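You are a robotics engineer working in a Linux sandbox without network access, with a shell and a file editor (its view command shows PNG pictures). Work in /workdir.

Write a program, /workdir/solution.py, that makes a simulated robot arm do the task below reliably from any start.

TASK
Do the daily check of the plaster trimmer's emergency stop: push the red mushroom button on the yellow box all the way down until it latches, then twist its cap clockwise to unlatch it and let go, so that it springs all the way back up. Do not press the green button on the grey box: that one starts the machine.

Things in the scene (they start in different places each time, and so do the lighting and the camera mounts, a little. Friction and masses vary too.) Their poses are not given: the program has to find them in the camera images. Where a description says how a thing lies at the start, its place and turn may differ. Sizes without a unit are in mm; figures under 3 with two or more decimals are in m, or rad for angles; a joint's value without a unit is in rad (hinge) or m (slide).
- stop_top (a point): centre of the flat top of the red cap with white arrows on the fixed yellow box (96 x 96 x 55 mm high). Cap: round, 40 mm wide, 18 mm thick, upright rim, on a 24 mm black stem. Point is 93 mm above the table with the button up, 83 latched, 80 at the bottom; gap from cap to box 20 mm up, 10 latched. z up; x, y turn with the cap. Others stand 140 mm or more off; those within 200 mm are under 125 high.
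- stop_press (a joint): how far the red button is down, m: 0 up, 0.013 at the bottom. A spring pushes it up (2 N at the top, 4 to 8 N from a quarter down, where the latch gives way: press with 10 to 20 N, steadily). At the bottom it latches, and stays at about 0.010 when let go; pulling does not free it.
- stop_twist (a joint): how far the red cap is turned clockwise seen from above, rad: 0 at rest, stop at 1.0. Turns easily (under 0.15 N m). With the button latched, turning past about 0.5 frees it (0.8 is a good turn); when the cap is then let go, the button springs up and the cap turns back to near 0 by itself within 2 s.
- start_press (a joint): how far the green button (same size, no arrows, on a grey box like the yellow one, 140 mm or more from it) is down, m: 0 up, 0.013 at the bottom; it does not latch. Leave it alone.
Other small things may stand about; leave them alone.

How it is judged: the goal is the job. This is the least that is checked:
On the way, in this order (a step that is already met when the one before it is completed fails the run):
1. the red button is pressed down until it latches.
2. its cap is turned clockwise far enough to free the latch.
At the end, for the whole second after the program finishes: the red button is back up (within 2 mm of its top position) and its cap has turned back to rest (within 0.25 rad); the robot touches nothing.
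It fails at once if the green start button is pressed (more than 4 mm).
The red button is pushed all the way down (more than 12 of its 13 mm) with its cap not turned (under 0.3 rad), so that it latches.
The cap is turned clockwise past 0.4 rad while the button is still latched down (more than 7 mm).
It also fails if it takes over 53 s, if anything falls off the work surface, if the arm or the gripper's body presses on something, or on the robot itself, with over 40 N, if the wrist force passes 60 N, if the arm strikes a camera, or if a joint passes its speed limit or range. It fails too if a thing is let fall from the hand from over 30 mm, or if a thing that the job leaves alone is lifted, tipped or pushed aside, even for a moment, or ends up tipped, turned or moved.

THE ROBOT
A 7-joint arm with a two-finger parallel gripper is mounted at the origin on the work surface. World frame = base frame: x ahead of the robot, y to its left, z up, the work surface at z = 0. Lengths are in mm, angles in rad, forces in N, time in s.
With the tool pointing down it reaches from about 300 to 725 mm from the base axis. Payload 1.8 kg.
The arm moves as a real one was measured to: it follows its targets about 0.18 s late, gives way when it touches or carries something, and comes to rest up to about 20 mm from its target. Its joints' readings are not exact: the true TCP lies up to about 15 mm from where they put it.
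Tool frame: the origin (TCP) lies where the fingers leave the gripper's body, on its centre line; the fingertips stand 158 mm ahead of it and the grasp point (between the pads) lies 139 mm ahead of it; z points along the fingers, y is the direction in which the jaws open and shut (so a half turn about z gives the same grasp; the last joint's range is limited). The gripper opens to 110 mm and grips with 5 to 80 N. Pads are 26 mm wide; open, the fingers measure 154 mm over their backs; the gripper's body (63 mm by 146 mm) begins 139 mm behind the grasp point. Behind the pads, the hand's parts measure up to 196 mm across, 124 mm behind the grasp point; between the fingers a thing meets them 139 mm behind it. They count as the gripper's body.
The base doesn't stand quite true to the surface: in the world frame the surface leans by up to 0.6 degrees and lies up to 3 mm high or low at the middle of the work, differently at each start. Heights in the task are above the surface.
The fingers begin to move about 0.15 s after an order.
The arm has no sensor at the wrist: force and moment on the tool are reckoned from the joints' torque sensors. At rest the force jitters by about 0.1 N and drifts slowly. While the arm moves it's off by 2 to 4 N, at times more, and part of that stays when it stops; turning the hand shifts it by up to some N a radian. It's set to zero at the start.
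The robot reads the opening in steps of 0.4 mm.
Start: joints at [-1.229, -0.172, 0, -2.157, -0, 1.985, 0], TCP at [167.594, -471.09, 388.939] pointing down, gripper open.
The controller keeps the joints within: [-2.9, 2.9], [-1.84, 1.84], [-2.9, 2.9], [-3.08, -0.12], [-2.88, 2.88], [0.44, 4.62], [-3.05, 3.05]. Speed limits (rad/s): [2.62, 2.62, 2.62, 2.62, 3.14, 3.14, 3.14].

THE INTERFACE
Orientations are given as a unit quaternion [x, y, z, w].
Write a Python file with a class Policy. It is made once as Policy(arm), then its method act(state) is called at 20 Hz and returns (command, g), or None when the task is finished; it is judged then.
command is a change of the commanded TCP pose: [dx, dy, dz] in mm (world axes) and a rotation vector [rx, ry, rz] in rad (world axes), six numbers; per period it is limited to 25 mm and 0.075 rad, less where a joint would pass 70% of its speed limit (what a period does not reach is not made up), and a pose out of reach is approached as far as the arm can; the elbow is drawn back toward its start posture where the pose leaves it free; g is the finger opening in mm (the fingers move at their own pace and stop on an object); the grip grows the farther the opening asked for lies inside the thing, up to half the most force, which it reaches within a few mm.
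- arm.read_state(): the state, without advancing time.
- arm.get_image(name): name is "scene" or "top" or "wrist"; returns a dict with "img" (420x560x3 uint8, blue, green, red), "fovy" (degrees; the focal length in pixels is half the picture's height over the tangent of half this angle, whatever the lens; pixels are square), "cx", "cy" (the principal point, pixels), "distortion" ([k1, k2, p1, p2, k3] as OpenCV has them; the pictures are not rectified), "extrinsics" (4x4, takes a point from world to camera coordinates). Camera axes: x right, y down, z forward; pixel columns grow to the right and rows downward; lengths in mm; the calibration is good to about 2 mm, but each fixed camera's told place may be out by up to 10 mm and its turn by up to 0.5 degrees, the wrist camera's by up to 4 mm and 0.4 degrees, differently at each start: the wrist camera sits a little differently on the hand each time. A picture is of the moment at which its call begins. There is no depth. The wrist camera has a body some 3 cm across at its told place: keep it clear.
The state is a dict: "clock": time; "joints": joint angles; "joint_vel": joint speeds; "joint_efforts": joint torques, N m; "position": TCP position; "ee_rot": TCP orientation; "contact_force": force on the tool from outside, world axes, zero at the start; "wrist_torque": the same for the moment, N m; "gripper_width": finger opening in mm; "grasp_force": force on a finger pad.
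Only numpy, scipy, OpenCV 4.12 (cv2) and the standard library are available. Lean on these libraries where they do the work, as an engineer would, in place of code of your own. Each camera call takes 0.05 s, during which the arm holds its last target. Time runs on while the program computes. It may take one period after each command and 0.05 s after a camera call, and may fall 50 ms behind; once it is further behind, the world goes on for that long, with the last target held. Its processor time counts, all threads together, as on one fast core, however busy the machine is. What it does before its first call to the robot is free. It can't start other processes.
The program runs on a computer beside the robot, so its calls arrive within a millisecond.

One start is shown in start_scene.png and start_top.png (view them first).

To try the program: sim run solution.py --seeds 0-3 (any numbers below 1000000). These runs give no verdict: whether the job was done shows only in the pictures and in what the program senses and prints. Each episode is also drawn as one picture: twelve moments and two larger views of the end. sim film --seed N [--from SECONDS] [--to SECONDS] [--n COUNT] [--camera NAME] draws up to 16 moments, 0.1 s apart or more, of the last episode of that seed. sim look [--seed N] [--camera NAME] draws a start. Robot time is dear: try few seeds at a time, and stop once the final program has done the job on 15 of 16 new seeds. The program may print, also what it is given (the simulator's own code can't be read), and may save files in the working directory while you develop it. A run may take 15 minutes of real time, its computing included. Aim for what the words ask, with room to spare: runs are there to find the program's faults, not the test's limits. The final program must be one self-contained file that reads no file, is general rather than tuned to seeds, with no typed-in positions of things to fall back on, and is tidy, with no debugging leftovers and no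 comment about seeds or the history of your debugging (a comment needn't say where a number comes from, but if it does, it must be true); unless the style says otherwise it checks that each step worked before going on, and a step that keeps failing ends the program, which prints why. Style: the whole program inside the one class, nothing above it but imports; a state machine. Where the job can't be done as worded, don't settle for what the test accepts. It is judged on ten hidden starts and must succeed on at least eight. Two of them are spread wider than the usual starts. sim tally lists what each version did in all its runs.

View /workdir/start_scene.png

View /workdir/start_top.png

```bash
cd /workdir; ls -la; sim --help; sim run --help; sim look --help; sim film --help; nproc
```

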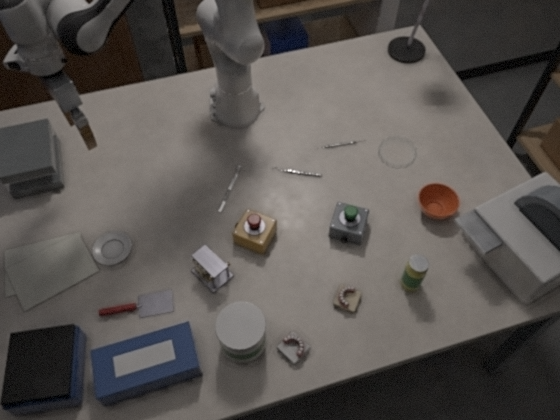

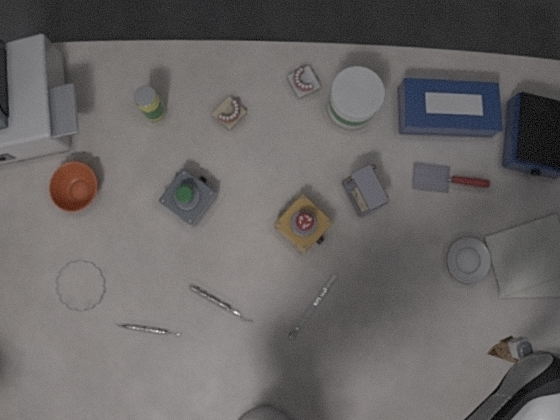

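```text
total 636
drwxr-xr-x  3 agent agent   4096 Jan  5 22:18 .
drwxr-xr-x 23 root  root    4096 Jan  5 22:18 ..
drwxr-xr-x  2 agent agent   4096 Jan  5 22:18 pics
-rw-r--r--  1 agent agent 306262 Jan  1  1970 start_scene.png
-rw-r--r--  1 agent agent 331573 Jan  1  1970 start_top.png
usage: sim [-h] {run,look,film,tally} ...

positional arguments:
  {run,look,film,tally}

options:
  -h, --help            show this help message and exit
usage: sim run [-h] [--seeds SEEDS] [--film] program

positional arguments:
  program

options:
  -h, --help     show this help message and exit
  --seeds SEEDS
  --film
usage: sim look [-h] [--seed SEED] [--camera CAMERA]

options:
  -h, --help       show this help message and exit
  --seed SEED
  --camera CAMERA
usage: sim film [-h] [--seed SEED] [--from START] [--to STOP] [--n N]
                [--camera CAMERA]

options:
  -h, --help       show this help message and exit
  --seed SEED
  --from START
  --to STOP
  --n N
  --camera CAMERA
4
```

```bash
cd /workdir; sim look --seed 1 --camera wrist; sim look --seed 2 --camera top; sim look --seed 3
cat > probe.py <<'E'
import numpy as np, cv2, pickle, time, os
class Policy:
    def __init__(s, arm):
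        s.arm=arm
    def act(s, st):
        d={n:s.arm.get_image(n) for n in ("scene","top","wrist")}
        d['st']=st
        os.makedirs('data',exist_ok=True)
        f='data/start_%d.pkl'%(int(d['top']['img'].sum()))
        pickle.dump(d,open(f,'wb'))
        print(f,st)
        for n in ("scene","top","wrist"):
            print(n,{k:v for k,v in d[n].items() if k!='img'})
        return None
E
sim run probe.py --seeds 0; ls pics data
```

```text
picture: /workdir/pics/look_1.png
picture: /workdir/pics/look_2.png
picture: /workdir/pics/look_3.png
seed 0: ran (1.45 s)
  peaks (forces smoothed over 0.04 s; joint_speed as a share of its limit): {'wrist_N': 0.06, 'joint_speed': 0.0}
  printed:
    data/start_71206784.pkl {'clock': 0.0, 'joints': array([-1.22900278e+00, -1.61490927e-01,  7.66090343e-06, -2.15630328e+00,
            1.53387793e-06,  1.98545102e+00,  4.96999822e-06]), 'joint_vel': array([-0.0018565 , -0.00097284, -0.00170601, -0.00034146,  0.0009045 ,
            0.00261586,  0.00027436]), 'joint_efforts': array([ -0.05944965, -28.66091572,  -0.2309089 ,  25.99965774,
             0.74842199,   2.85723539,  -0.03216685]), 'position': array([ 167.84954972, -471.7985726 ,  384.04540271]), 'ee_rot': array([ 0.81705264, -0.57654408, -0.00382435, -0.00269868]), 'contact_force': array([0., 0., 0.]), 'wrist_torque': array([-0.00440378, -0.00284853, -0.00662398]), 'grasp_force': 0.0, 'gripper_width': 110.376}
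    scene {'fovy': 43.639603852884015, 'cx': 281.74310865579156, 'cy': 212.36038667594232, 'distortion': array([0.01468422, 0.        , 0.        , 0.        , 0.        ]), 'extrinsics': array([[ 3.07586367e-01,  9.51456916e-01,  1.09710234e-02,
            -1.62530469e+02],
           [ 8.04038856e-01, -2.53728827e-01, -5.37720373e-01,
            -3.57087330e+02],
           [-5.08834103e-01,  1.74216585e-01, -8.43051859e-01,
             1.76502881e+03],
           [ 0.00000000e+00,  0.00000000e+00,  0.00000000e+00,
             1.00000000e+00]])}
    top {'fovy': 42.78495095292771, 'cx': 270.4482848158182, 'cy': 203.18072435514927, 'distortion': array([-0.20890605,  0.        ,  0.        ,  0.        ,  0.        ]), 'extrinsics': array([[-1.01649800e-02, -9.99940361e-01, -3.99338925e-03,
            -1.11153747e+01],
           [-9.89630114e-01,  1.06322383e-02, -1.43245221e-01,
             5.49040039e+02],
           [ 1.43279137e-01,  2.49589345e-03, -9.89679170e-01,
             1.17687760e+03],
           [ 0.00000000e+00,  0.00000000e+00,  0.00000000e+00,
             1.00000000e+00]])}
    wrist {'fovy': 53.79657726710133, 'cx': 280.7349223957014, 'cy': 201.9060846117257, 'distortion': array([0.00978386, 0.        , 0.        , 0.        , 0.        ]), 'extrinsics': array([[-9.42494575e-01, -3.34220505e-01,  7.93793100e-04,
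            -1.67493830e+01],
           [-3.26894166e-01,  9.22323854e-01,  2.06055607e-01,
             4.61017597e+02],
           [-6.96001433e-02,  1.93946805e-01, -9.78539962e-01,
             5.55132715e+02],
           [ 0.00000000e+00,  0.00000000e+00,  0.00000000e+00,
             1.00000000e+00]])}
1 run
data:
start_71206784.pkl

pics:
look_1.png
look_2.png
look_3.png
```

View /workdir/pics/look_1.png

View /workdir/pics/look_2.png

View /workdir/pics/look_3.png

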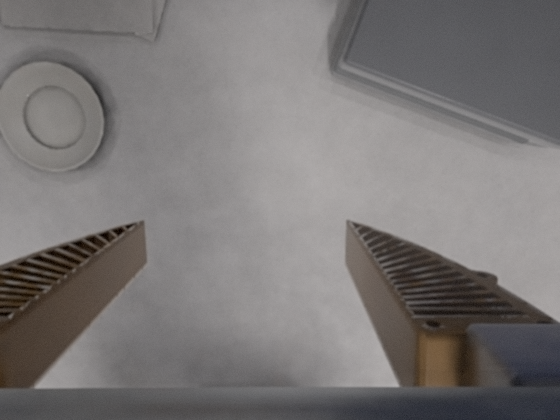

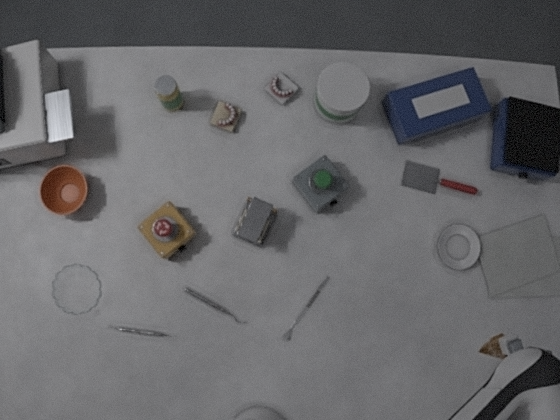

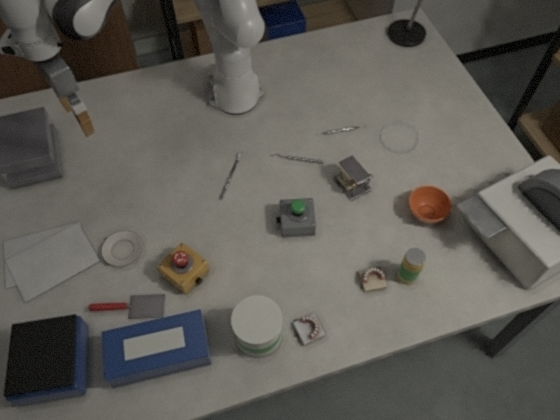

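```bash
cd /workdir; cat > probe2.py <<'E'
import numpy as np, cv2, pickle
from scipy.spatial.transform import Rotation as R
def onplane(v,px,z):
    f=210/np.tan(np.radians(v['fovy'])/2);K=np.array([[f,0,v['cx']],[0,f,v['cy']],[0,0,1]])
    n=cv2.undistortPoints(np.array(px,float).reshape(-1,1,2),K,v['distortion']).reshape(-1,2)
    T=np.linalg.inv(v['extrinsics']);d=np.c_[n,np.ones(len(n))]@T[:3,:3].T
    return T[:3,3]+d*((z-T[2,3])/d[:,2:])
def find(v):
    h,s,val=cv2.split(cv2.cvtColor(cv2.GaussianBlur(v['img'],(0,0),1),cv2.COLOR_BGR2HSV))
    red=(((h<7)|(h>168))&(s>70)).astype('f');yel=((h>12)&(h<30)&(s>90)).astype('f')
    y,x=np.mgrid[-25:26,-25:26];r=np.hypot(x,y)
    a=(r<10).astype('f');b=((r>15)&(r<24)).astype('f')
    sc=cv2.filter2D(red,-1,a/a.sum())*cv2.filter2D(yel,-1,b/b.sum())
    _,m,_,p=cv2.minMaxLoc(sc);print(m,p);return onplane(v,p,93)[0]
class Policy:
    def __init__(s, arm):
        s.arm=arm;s.gen=s.run();s.log=[];s.ims=[];s.g=110
    def snap(s,n):
        v=s.arm.get_image(n);v['st']=s.arm.read_state();v['name']=n;s.ims.append(v);return v
    def move(s,p,r,T,wait):
        n=int(T*20);dp=p-s.p;dr=(r*s.r.inv()).as_rotvec();u=np.linspace(0,1,n+1);u=np.diff(u*u*(3-2*u))
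        for k in u:
            s.p=s.p+dp*k;s.r=R.from_rotvec(dr*k)*s.r
            yield np.r_[dp*k,dr*k]
        for i in range(int(wait*20)): yield np.zeros(6)
        print(round(s.st['clock'],2),s.st['position']-p,(R.from_quat(s.st['ee_rot'])*r.inv()).as_rotvec(),s.st['contact_force'],s.st['gripper_width'])
    def run(s):
        np.set_printoptions(precision=3,suppress=True)
        c=find(s.snap('top'));print(c,find(s.snap('scene')));s.snap('wrist')
        s.p=s.st['position'].copy();s.r=R.from_quat(s.st['ee_rot'])
        r=R.from_euler('z',np.arctan2(c[1],c[0]))*R.from_euler('x',np.pi)
        yield from s.move(np.r_[c[:2],380],r,3,1.5);s.snap('wrist')
        s.g=70
        yield from s.move(np.r_[c[:2],330],r,1,1);s.snap('wrist')
        yield from s.move(np.r_[c[:2],295],r,1,1);s.snap('wrist')
        s.g=40
        yield from s.move(np.r_[c[:2],295],r,.2,1);s.snap('wrist')
        s.g=0
        yield from s.move(np.r_[c[:2],295],r,.2,1);s.snap('wrist');s.snap('scene')
        for d in ([2,0],[4,0],[8,0],[8,2],[8,4],[8,8],[0,0]):
            yield from s.move(np.r_[c[:2]+d,295],r,.2,.6)
        yield from s.move(np.r_[c[:2],295],R.from_euler('z',-.8)*r,1.5,1);s.snap('wrist')
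    def act(s, st):
        s.st=st
        c=next(s.gen,None)
        s.log.append((st,s.p.copy(),s.r.as_quat()))
        if c is None:
            pickle.dump((s.log,s.ims),open('data/p2.pkl','wb'));return None
        return c,s.g
E
sim run probe2.py --seeds 0
cat > v.py <<'E'
import pickle,numpy as np,cv2
from scipy.spatial.transform import Rotation as R
np.set_printoptions(precision=3,suppress=True)
log,ims=pickle.load(open('data/p2.pkl','rb'))
for v in ims:
    if v['name']=='wrist':
        T=np.linalg.inv(v['extrinsics']);r=R.from_quat(v['st']['ee_rot'])
        print(r.inv().apply(T[:3,3]-v['st']['position']),(r.inv()*R.from_matrix(T[:3,:3])).as_rotvec())
I=[v['img'] for v in ims[3:] if v['name']=='wrist']
cv2.imwrite('pics/m.png',np.vstack([np.hstack(I[:3]),np.hstack(I[3:6])]))
E
python3 v.py
```

View /workdir/pics/m.png

```text
seed 0: ran (20.8 s)
  peaks (forces smoothed over 0.04 s; joint_speed as a share of its limit): {'wrist_N': 0.91, 'joint_speed': 0.25}
  printed:
    0.5730418562889099 (208, 203)
    0.12009108066558838 (323, 210)
    [543.006 118.863  93.   ] [534.725 115.478  93.   ]
    4.65 [-1.948  0.372 -3.132] [ 0.016 -0.006  0.011] [-11.36   -4.529  -0.878] 109.99800000000002
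    6.7 [0.734 0.584 0.092] [0.012 0.014 0.015] [-8.995 -3.927 -0.805] 69.93
    8.75 [0.533 0.468 0.691] [0.011 0.013 0.014] [-8.376 -4.141 -0.215] 69.93
    10.0 [0.578 0.334 0.633] [0.009 0.013 0.014] [-8.821 -5.119  0.241] 40.068
    11.25 [0.604 0.247 0.602] [0.008 0.013 0.014] [-8.976 -4.898  0.241] 0.378
    12.15 [-1.129 -0.134  0.672] [0.008 0.012 0.013] [-8.591 -4.781 -0.09 ] 0.378
    12.95 [-2.865 -0.504  0.722] [0.008 0.011 0.012] [-8.407 -4.447 -0.072] 0.378
    13.75 [-5.87  -1.078 -0.774] [0.008 0.01  0.011] [-10.221  -5.029  -0.196] 0.378
    14.55 [-5.879 -1.311 -0.668] [0.007 0.009 0.014] [-10.859  -5.094  -0.038] 0.378
    15.35 [-5.814 -1.41  -0.694] [0.007 0.009 0.016] [-10.292  -5.841  -0.198] 0.378
    16.15 [-5.773 -1.185 -0.743] [0.008 0.009 0.016] [-9.412 -4.464 -1.088] 0.378
    16.95 [ 3.441  1.448 -0.747] [0.007 0.008 0.006] [-9.083 -3.687 -1.741] 0.378
    19.45 [ 3.466  1.328 -0.748] [0.004 0.008 0.015] [-5.656 -0.563 -0.53 ] 0.378
seed 0 drawn, picture: /workdir/pics/film_2_0.png
1 run
[ 64.124  16.969 -64.796] [-0.156 -0.155  1.566]
[ 64.125  16.973 -64.788] [-0.156 -0.155  1.566]
[ 64.121  16.97  -64.804] [-0.156 -0.155  1.566]
[ 64.123  16.967 -64.796] [-0.156 -0.155  1.566]
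[ 64.123  16.969 -64.793] [-0.156 -0.155  1.566]
[ 64.123  16.974 -64.794] [-0.156 -0.155  1.566]
[ 64.125  16.971 -64.793] [-0.156 -0.155  1.566]
```

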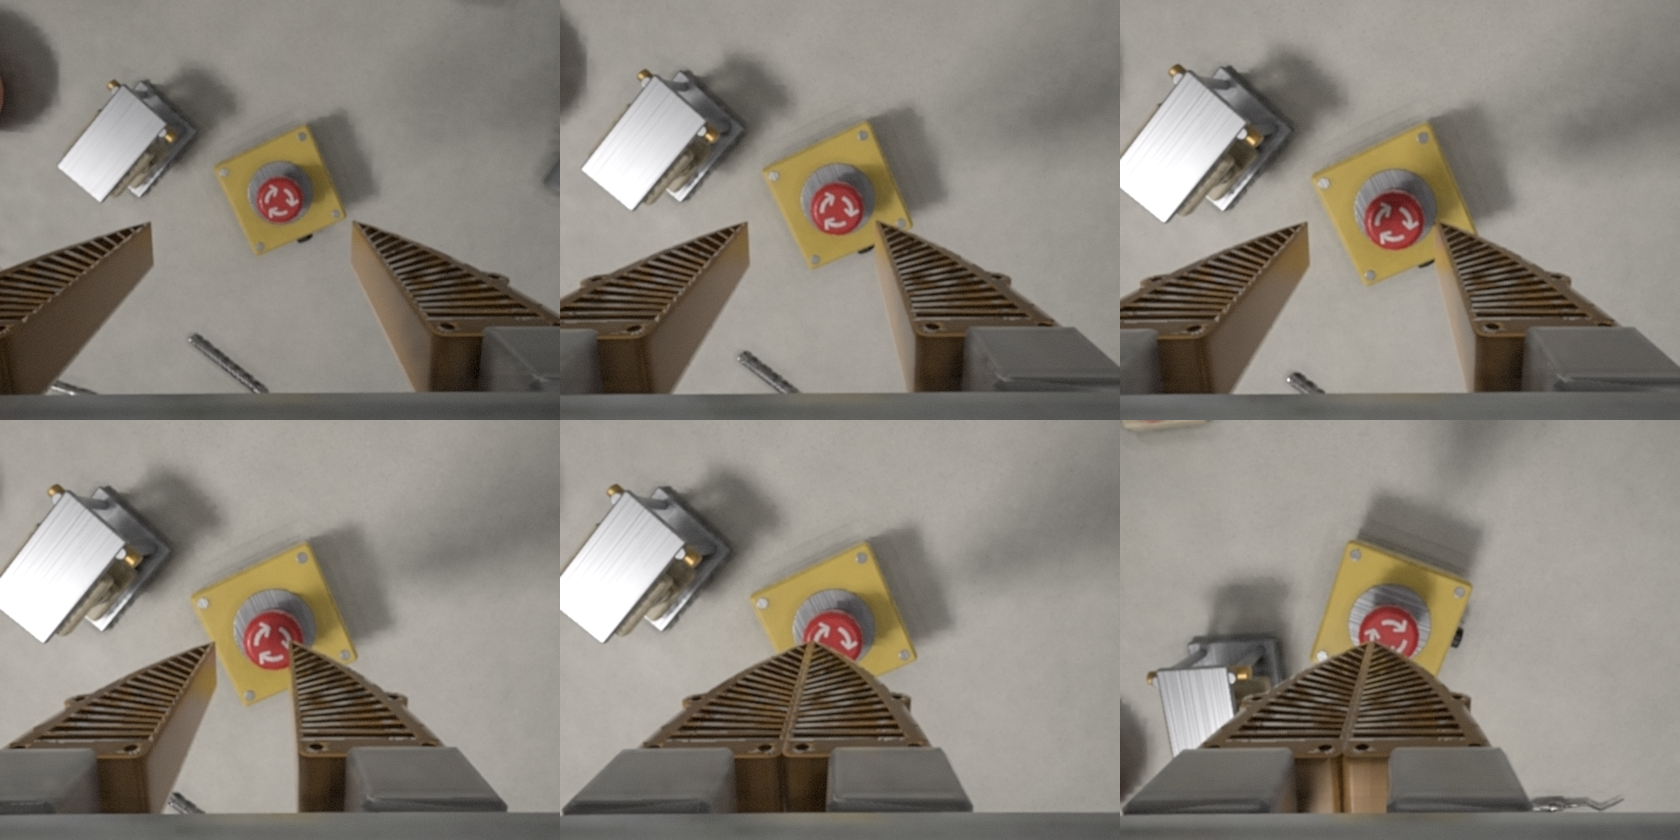

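```bash
cd /workdir; cat > solution.py <<'E'
from collections import Counter, deque
from types import SimpleNamespace

import cv2
import numpy as np
from scipy.spatial.transform import Rotation


class Policy:
    """Emergency stop check: press the red button until it latches, then twist it free.

    State machine:
        find -> approach -> survey -> press -> check_latched -> grip -> twist
             -> release -> check_released -> done
    A state is a generator: it yields one command per period and returns the next
    state. A failed check goes through retry(), which ends in give_up.
    Units are mm, rad, N and s. "Tip" is the point midway between the fingertips.
    """

    DT = 0.05
    UP = np.array([0.0, 0.0, 1.0])
    MAX_TRIES = 3
    DEADLINE = 49.0

    # The button.
    BOX_TOP = 55.0
    CAP_TOP = 93.0
    CAP_WIDTH = 40.0
    CAP_THICKNESS = 18.0
    FULL_TRAVEL = 13.0
    LATCHED_TRAVEL = 10.0

    # The arm.
    FINGER = np.array([0.0, 0.0, 158.0])
    OPEN = 110.0
    LAG_PERIODS = 4
    SERVO_GAIN = 0.12
    SPEED = 220.0
    TURN_SPEED = 0.9

    # The job.
    TRAVEL_CLEARANCE = 125.0
    VIEW_CLEARANCE = 35.0
    PRESS_FORCE = 16.0
    PRESS_SPEED = 14.0
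    GRIP_DEPTH = 15.0
    GRIP_OPENING = 35.0
    TWIST = 0.8

    def __init__(self, arm):
        self.arm = arm
        self.sense(arm.read_state())
        self.opening = self.OPEN
        self.path = deque(maxlen=self.LAG_PERIODS)  # recent (tip, rotation) references
        self.restart_path()
        self.failures = Counter()
        self.cap = None       # centre of the cap's top, button up
        self.yaw = None       # the hand's turn for pressing, gripping and checking
        self.at_rest = None   # wrist sighting of the untouched cap
        self.bottom = None    # tip height with the button fully down
        self.enter(self.find)

    def act(self, state):
        self.sense(state)
        if state["clock"] > self.DEADLINE and self.state != self.give_up:
            print(f"Giving up: out of time in state '{self.state.__name__}'.")
            self.enter(self.give_up)
        while self.state is not None:
            try:
                return next(self.commands), self.opening
            except StopIteration as finished:
                self.enter(finished.value)
        return None

    def enter(self, state):
        self.state = state
        self.commands = state() if state else None

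    def retry(self, state, reason):
        """Count a failure of the current state and choose where to go next."""
        name = self.state.__name__
        self.failures[name] += 1
        if self.failures[name] >= self.MAX_TRIES:
            print(f"Giving up: '{name}' failed {self.MAX_TRIES} times: {reason}.")
            return self.give_up
        print(f"Retrying after '{name}': {reason}.")
        return state

    # ---- States ----

    def find(self):
        """Locate the button roughly with a fixed camera."""
        cameras = ("scene", "top") if self.failures["approach"] % 2 else ("top", "scene")
        for camera in cameras:
            seen = self.sight(camera, self.CAP_TOP)
            if seen:
                self.cap = seen.top
                self.yaw = np.arctan2(self.cap[1], self.cap[0]) + self.TWIST / 2
                return self.approach
        yield from self.wait(0.3)
        return self.retry(self.find, "no red cap on a yellow box in view")

    def approach(self):
        """Go high above the button and pick it up in the wrist camera."""
        yield from self.move(self.cap + self.TRAVEL_CLEARANCE * self.UP, self.yaw - np.pi / 2)
        yield from self.wait(0.3)
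        seen = self.sight("wrist", self.cap[2])
        if not seen:
            return self.retry(self.find, "the wrist camera does not see the cap")
        self.cap = seen.top
        return self.survey

    def survey(self):
        """Locate the cap's axis from two views a quarter turn apart.

        The camera's mounting error turns with the hand and the cap does not,
        so the two can be solved for together.
        """
        rows, places = [], []
        for yaw in (self.yaw - np.pi / 2, self.yaw):
            seen = yield from self.inspect(yaw)
            if not seen:
                return self.retry(self.approach, "the cap is lost from the close view")
            rows.append(np.hstack([np.eye(2), self.rotation.as_matrix()[:2, :2]]))
            places.append(seen.top[:2])
        axis, error = np.split(np.linalg.solve(np.vstack(rows), np.hstack(places)), 2)
        if np.linalg.norm(error) > 15.0:
            return self.retry(self.approach, "the two close views disagree")
        self.cap = np.append(axis, self.cap[2])
        self.at_rest = seen
        return self.press

    def press(self):
        """Push the cap's centre with shut fingers until it bears the full force at rest."""
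        self.opening = 0.0
        yield from self.move(self.cap + 24.0 * self.UP, self.yaw)
        if not (yield from self.settle()):
            return self.retry(self.press, "the fingers do not line up with the cap")
        yield from self.wait_for_fingers()

        unloaded = self.force[2]
        lowest = self.cap[2] - self.FULL_TRAVEL - 22.0
        heights = deque(maxlen=self.periods(0.5))
        for _ in range(self.periods(10.0)):
            load = self.force[2] - unloaded
            if load > self.PRESS_FORCE - 2.0:
                heights.append(self.tip[2])
            else:
                heights.clear()
            if len(heights) == heights.maxlen and np.ptp(heights) < 0.3:
                self.bottom = self.tip[2]
                break
            if self.tip[2] < lowest:
                break
            self.path.append((np.append(self.cap[:2], self.tip[2]), self.pointing_down(self.yaw)))
            command = self.correction()
            command[2] -= self.PRESS_SPEED * self.DT * np.clip((self.PRESS_FORCE - load) / 6.0, -1, 1)
            yield command
        pressed = self.bottom == self.tip[2]

        self.restart_path()
        yield from self.move(self.cap + self.VIEW_CLEARANCE * self.UP, self.yaw, at_least=1.2)
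        if not pressed:
            return self.retry(self.survey, "the button's bottom stop was not felt")
        return self.check_latched

    def check_latched(self):
        """See that the button stays down with nothing touching it."""
        seen = yield from self.inspect(self.yaw)
        if not seen:
            return self.retry(self.check_latched, "the cap is not in view")
        if self.depression(seen) < self.LATCHED_TRAVEL / 2:
            return self.retry(self.press, "the button did not stay down")
        return self.grip

    def grip(self):
        """Take the latched cap by its rim."""
        self.opening = self.CAP_WIDTH + 30.0
        latched_top = self.bottom + self.FULL_TRAVEL - self.LATCHED_TRAVEL
        place = np.append(self.cap[:2], latched_top - self.GRIP_DEPTH)
        yield from self.move(place, self.yaw, at_least=1.6)
        if not (yield from self.settle()):
            yield from self.back_off()
            return self.retry(self.grip, "the fingers do not get round the cap")
        self.opening = self.GRIP_OPENING
        yield from self.wait_for_fingers()
        if abs(self.width - self.CAP_WIDTH) > 4.0 or self.grip_force < 8.0:
            reason = f"bad grip, {self.width:.0f} mm wide at {self.grip_force:.0f} N"
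            yield from self.back_off()
            return self.retry(self.grip, reason)
        return self.twist

    def twist(self):
        """Turn the cap clockwise, leaving the arm free to give way sideways."""
        for step in np.diff(self.ease(1.6), prepend=0.0):
            yield np.r_[np.zeros(3), -self.TWIST * step * self.UP]
        yield from self.wait(0.5)
        return self.release

    def release(self):
        """Let go of the cap and get clear of it."""
        yield from self.back_off()
        return self.check_released

    def check_released(self):
        """See that the button is back up and its arrows are back where they were."""
        seen = yield from self.inspect(self.yaw)
        if not seen:
            return self.retry(self.check_released, "the cap is not in view")
        down, turn = self.depression(seen), self.cap_turn(seen)
        if down > self.LATCHED_TRAVEL / 2:
            return self.retry(self.grip, "the button is still latched")
        if down > 3.0 or abs(turn) > 0.2:
            yield from self.wait(1.0)
            return self.retry(self.check_released,
                              f"the cap rests {down:.1f} mm down, turned {turn:.2f} rad")
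        print("Emergency stop checked: it latched, came free and sprang back up.")
        return None

    def give_up(self):
        """Leave the button untouched and end the program."""
        yield from self.back_off()
        return None

    # ---- Motion ----

    def sense(self, state):
        self.rotation = Rotation.from_quat(state["ee_rot"])
        self.tip = state["position"] + self.rotation.apply(self.FINGER)
        self.force = np.asarray(state["contact_force"])
        self.width = state["gripper_width"]
        self.grip_force = state["grasp_force"]

    def periods(self, seconds):
        return max(1, round(seconds / self.DT))

    def ease(self, seconds):
        """Smooth progress up to 1, one value per period."""
        t = np.linspace(0.0, 1.0, self.periods(seconds) + 1)[1:]
        return t * t * (3 - 2 * t)

    @staticmethod
    def pointing_down(yaw):
        return Rotation.from_euler("xz", [np.pi, yaw])

    def hand_yaw(self):
        x, y, _ = self.rotation.apply([1.0, 0.0, 0.0])
        return np.arctan2(y, x)

    def restart_path(self):
        self.path.extend([(self.tip, self.rotation)] * self.LAG_PERIODS)

    def tip_command(self, shift, turn):
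        """The TCP command that shifts the tip and turns the hand about it."""
        return np.r_[shift - np.cross(turn, self.rotation.apply(self.FINGER)), turn]

    def correction(self):
        """Integral feedback against sag and joint friction, allowing for the arm's lag."""
        tip, rotation = self.path[0]
        shift = np.clip(tip - self.tip, -8.0, 8.0)
        turn = np.clip((rotation * self.rotation.inv()).as_rotvec(), -0.03, 0.03)
        return self.SERVO_GAIN * self.tip_command(shift, turn)

    def move(self, goal, yaw, at_least=0.6):
        """Take the tip to goal, pointing down, on an arc round the robot's base."""
        start, start_rotation = self.path[-1]
        turn = (self.pointing_down(yaw) * start_rotation.inv()).as_rotvec()
        seconds = max(at_least, np.linalg.norm(goal - start) / self.SPEED,
                      np.linalg.norm(turn) / self.TURN_SPEED)
        first, last = (np.array([np.hypot(x, y), np.arctan2(y, x), z]) for x, y, z in (start, goal))
        for progress in self.ease(seconds):
            radius, bearing, height = first + progress * (last - first)
            tip = np.array([radius * np.cos(bearing), radius * np.sin(bearing), height])
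            rotation = Rotation.from_rotvec(progress * turn) * start_rotation
            last_tip, last_rotation = self.path[-1]
            command = self.tip_command(tip - last_tip, (rotation * last_rotation.inv()).as_rotvec())
            command += self.correction()
            self.path.append((tip, rotation))
            yield command

    def settle(self, aim=1.0, seconds=2.5):
        """Servo onto the end of the last move; return whether the tip got near enough."""
        errors = deque(maxlen=self.LAG_PERIODS + 1)
        for _ in range(self.periods(seconds)):
            errors.append(np.linalg.norm(self.path[-1][0] - self.tip))
            if len(errors) == errors.maxlen and max(errors) < aim:
                break
            yield self.correction()
            self.path.append(self.path[-1])
        return errors[-1] < 3.0

    def wait(self, seconds):
        for _ in range(self.periods(seconds)):
            yield np.zeros(6)

    def wait_for_fingers(self):
        """Wait until the fingers reach the opening asked for or stop on something."""
        widths = deque(maxlen=self.periods(0.5))
        for _ in range(self.periods(2.5)):
            widths.append(self.width)
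            stopped = len(widths) == widths.maxlen and np.ptp(widths) < 0.5
            if stopped or abs(self.width - self.opening) < 1.0:
                return
            yield np.zeros(6)

    def back_off(self):
        """Let go of the cap, if it is held, and rise straight up clear of it."""
        if self.opening == self.GRIP_OPENING:
            self.opening = self.CAP_WIDTH + 30.0
            yield from self.wait_for_fingers()
        self.restart_path()
        height = max(self.tip[2], self.CAP_TOP + self.VIEW_CLEARANCE)
        yield from self.move(np.append(self.tip[:2], height), self.hand_yaw(), at_least=1.2)
        yield from self.wait(0.2)

    def inspect(self, yaw):
        """Hover over the cap with the hand open and still; return a sighting or None."""
        self.opening = self.OPEN
        yield from self.move(self.cap + self.VIEW_CLEARANCE * self.UP, yaw)
        yield from self.settle(aim=2.5, seconds=1.0)
        yield from self.wait_for_fingers()
        yield from self.wait(0.2)
        return self.sight("wrist", self.cap[2])

    # ---- Vision ----

    @staticmethod
    def intrinsics(view):
        focal = view["img"].shape[0] / 2 / np.tan(np.radians(view["fovy"]) / 2)
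        return np.array([[focal, 0, view["cx"]], [0, focal, view["cy"]], [0, 0, 1]])

    def onto_plane(self, view, pixels, height):
        """World points where the pixels' rays meet a level plane."""
        rays = cv2.undistortPoints(np.asarray(pixels, float).reshape(-1, 1, 2),
                                   self.intrinsics(view), np.asarray(view["distortion"]))
        pose = np.linalg.inv(view["extrinsics"])
        rays = cv2.convertPointsToHomogeneous(rays)[:, 0] @ pose[:3, :3].T
        return pose[:3, 3] + rays * (height - pose[2, 3]) / rays[:, 2:]

    def sample_rings(self, view, image, centre, radii):
        """Image values on level circles round a world point: a row per radius, clockwise."""
        angles = np.linspace(0, -2 * np.pi, 120, endpoint=False)
        circle = np.stack([np.cos(angles), np.sin(angles), np.zeros_like(angles)], axis=1)
        points = (centre + np.multiply.outer(radii, circle)).reshape(-1, 3)
        pose = np.asarray(view["extrinsics"])
        pixels, _ = cv2.projectPoints(points, cv2.Rodrigues(pose[:3, :3])[0], pose[:3, 3],
                                      self.intrinsics(view), np.asarray(view["distortion"]))
        pixels = pixels.reshape(len(radii), -1, 2).astype(np.float32)
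        return cv2.remap(image.astype(np.float32), pixels, None, cv2.INTER_LINEAR)

    def sight(self, camera, top_height):
        """Find the cap-sized red patch with the most yellow box round it, or None."""
        view = self.arm.get_image(camera)
        hsv = cv2.cvtColor(cv2.GaussianBlur(view["img"], (0, 0), 1.0), cv2.COLOR_BGR2HSV)
        hue, saturation, value = cv2.split(hsv)
        red = ((hue < 8) | (hue > 165)) & (saturation > 80) & (value > 25)
        yellow = (hue > 12) & (hue < 36) & (saturation > 80)
        red = cv2.morphologyEx(red.astype(np.uint8), cv2.MORPH_CLOSE, np.ones((3, 3), np.uint8))

        best, best_share = None, 0.4
        for contour in cv2.findContours(red, cv2.RETR_EXTERNAL, cv2.CHAIN_APPROX_SIMPLE)[0]:
            # The outline of top and rim together is centred on the cap's mid-height.
            outline = self.onto_plane(view, cv2.convexHull(contour),
                                      top_height - self.CAP_THICKNESS / 2)
            moments = cv2.moments(outline[:, None, :2].astype(np.float32))
            if not 0.6 < 2 * np.sqrt(moments["m00"] / np.pi) / self.CAP_WIDTH < 1.5:
                continue
            x, y = moments["m10"] / moments["m00"], moments["m01"] / moments["m00"]
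            share = self.sample_rings(view, yellow, [x, y, self.BOX_TOP], [38.0, 43.0]).mean()
            if share > best_share:
                best, best_share = SimpleNamespace(view=view, top=np.array([x, y, top_height])), share
        return best

    def cap_height(self, seen):
        """Height of the cap's middle, from how large it looks in the wrist camera."""
        middle = seen.top - self.CAP_THICKNESS / 2 * self.UP
        radii = np.linspace(0.4, 0.65, 41) * self.CAP_WIDTH
        redness = cv2.cvtColor(seen.view["img"], cv2.COLOR_BGR2Lab)[..., 1]
        profile = self.sample_rings(seen.view, redness, middle, radii).mean(axis=1)
        peak = profile.argmax()
        edge = np.interp(-(profile[peak] + profile[-1]) / 2, -profile[peak:], radii[peak:])
        camera_height = np.linalg.inv(seen.view["extrinsics"])[2, 3]
        return camera_height - (camera_height - middle[2]) * self.CAP_WIDTH / (2 * edge)

    def depression(self, seen):
        """How far the button is below where it was before it was touched."""
        return self.cap_height(self.at_rest) - self.cap_height(seen)

    def cap_turn(self, seen):
        """Clockwise turn of the cap from rest, found by matching its three arrows."""
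        before, now = (self.sample_rings(s.view, s.view["img"][..., 1], s.top, np.arange(6.0, 16.0))
                       for s in (self.at_rest, seen))
        match = cv2.matchTemplate(np.hstack([now, now]), before, cv2.TM_CCOEFF_NORMED)
        turn = 2 * np.pi * match.argmax() / now.shape[1]
        return (turn + 0.5) % (2 * np.pi / 3) - 0.5
E
cat > dbgtail.py <<'E'

import pickle
Base=Policy
class Policy(Base):
    def __init__(s,arm):
        s.log=[];s.ims=[];s.t=0
        np.set_printoptions(precision=2,suppress=True)
        super().__init__(arm)
    def enter(s,st):
        if st and st.__name__ in('twist','release'): s.ims.append((s.t,'raw',s.arm.get_image('wrist'),None))
        print('%.1f'%s.t,st and st.__name__,'tip-cap',None if s.cap is None else s.tip-s.cap,'F',s.force,'w %.1f g %.0f'%(s.width,s.grip_force))
        super().enter(st)
    def sight(s,c,h):
        r=super().sight(c,h)
        s.ims.append((s.t,c,r.view if r else s.arm.get_image(c),r.top if r else None))
        print('   ',c,r and r.top,*(['h %.1f'%s.cap_height(r)] if r and c=='wrist' else []),*(['down %.1f turn %.2f bottom %.1f'%(s.depression(r),s.cap_turn(r),s.bottom or 0)] if r and s.at_rest else []))
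        return r
    def act(s,st):
        s.t=st['clock'];r=super().act(st)
        s.log.append((st,s.state and s.state.__name__,s.tip,s.path[0][0],r))
        if r is None:
            f='data/run_%d_%d.pkl'%tuple(s.cap[:2] if s.cap is not None else (0,0));print(f)
            pickle.dump((s.log,s.ims,s.cap),open(f,'wb'))
        return r
E
cat solution.py dbgtail.py > dbg.py; sim run dbg.py --seeds 0-1
```

```text
seed 0: ran (36.0 s, 0.05 s of it while the program computed)
  peaks (forces smoothed over 0.04 s; joint_speed as a share of its limit): {'wrist_N': 15.67, 'joint_speed': 0.45}
  printed:
    0.0 find tip-cap None F [0. 0. 0.] w 110.4 g 0
        top [547.96 120.68  93.  ]
    0.0 approach tip-cap [-380.61 -591.09  133.05] F [0. 0. 0.] w 110.4 g 0
        wrist [543.21 112.68  93.  ] h 91.3
    3.5 survey tip-cap [  6.39  10.74 124.58] F [-4.71  1.54 -0.56] w 110.0 g 0
        wrist [541.59 116.03  93.  ] h 94.7
        wrist [540.9  106.87  93.  ] h 94.1
    7.7 press tip-cap [-4.22  2.9  33.94] F [-8.17 -8.86 -1.7 ] w 110.0 g 0
    16.4 check_latched tip-cap [4.29 2.56 8.22] F [-12.32  -8.43   0.03] w 0.4 g 0
        wrist [542.55 107.81  93.  ] h 84.5 down 9.6 turn 0.00 bottom 85.7
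    17.9 grip tip-cap [ 0.08 -0.09 35.41] F [-11.63  -9.07  -3.48] w 110.0 g 0
    Retrying after 'grip': bad grip, 36 mm wide at 39 N.
    24.2 grip tip-cap [ 0.68  1.08 39.  ] F [-8.5 -8.3 -2. ] w 69.9 g 0
    Retrying after 'grip': bad grip, 36 mm wide at 39 N.
    28.6 grip tip-cap [ 0.2  -0.04 39.66] F [-8.47 -8.09 -1.71] w 69.9 g 0
    Giving up: 'grip' failed 3 times: bad grip, 36 mm wide at 39 N.
    33.3 give_up tip-cap [ 0.08  0.13 39.65] F [-9.08 -7.48 -0.9 ] w 69.9 g 0
    34.7 None tip-cap [-0.73 -0.03 40.73] F [-9.11 -7.57  0.57] w 69.9 g 0
    data/run_545_111.pkl
seed 1: ran (37.8 s, 0.05 s of it while the program computed)
  peaks (forces smoothed over 0.04 s; joint_speed as a share of its limit): {'wrist_N': 17.09, 'joint_speed': 0.44}
  printed:
    0.0 find tip-cap None F [0. 0. 0.] w 110.4 g 0
        top [ 566.5  -192.77   93.  ]
    0.0 approach tip-cap [-399.15 -277.64  133.05] F [0. 0. 0.] w 110.4 g 0
        wrist [ 578.55 -217.27   93.  ] h 89.3
    2.5 survey tip-cap [ -7.36  27.01 124.78] F [-1.21  1.59 -0.75] w 110.0 g 0
        wrist [ 578.13 -214.19   93.  ] h 91.9
        wrist [ 570.41 -216.57   93.  ] h 93.2
    7.0 press tip-cap [ 2.13  1.02 35.36] F [3.86 8.09 0.04] w 110.0 g 0
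    17.9 check_latched tip-cap [ 6.84 -3.27  4.96] F [2.89 8.81 0.32] w 0.4 g 0
        wrist [ 572.78 -217.13   93.  ] h 83.1 down 10.0 turn 0.00 bottom 82.2
    19.6 grip tip-cap [-0.01 -0.02 35.42] F [ 3.41  5.24 -0.59] w 110.0 g 0
    Retrying after 'grip': bad grip, 36 mm wide at 39 N.
    25.9 grip tip-cap [ 0.78  0.49 39.02] F [ 2.9   8.21 -0.43] w 69.9 g 0
    Retrying after 'grip': bad grip, 36 mm wide at 39 N.
    29.9 grip tip-cap [ 0.16  0.06 39.66] F [ 2.11  6.29 -1.54] w 69.9 g 0
    Giving up: 'grip' failed 3 times: bad grip, 36 mm wide at 39 N.
    35.1 give_up tip-cap [-0.04 -0.1  39.6 ] F [2.37 7.03 0.52] w 69.9 g 0
    36.5 None tip-cap [-0.83  0.19 40.39] F [1.51 7.02 0.77] w 69.9 g 0
    data/run_575_-219.pkl
seed 0 drawn, picture: /workdir/pics/film_4_0.png
seed 1 drawn, picture: /workdir/pics/film_4_1.png
2 run
```

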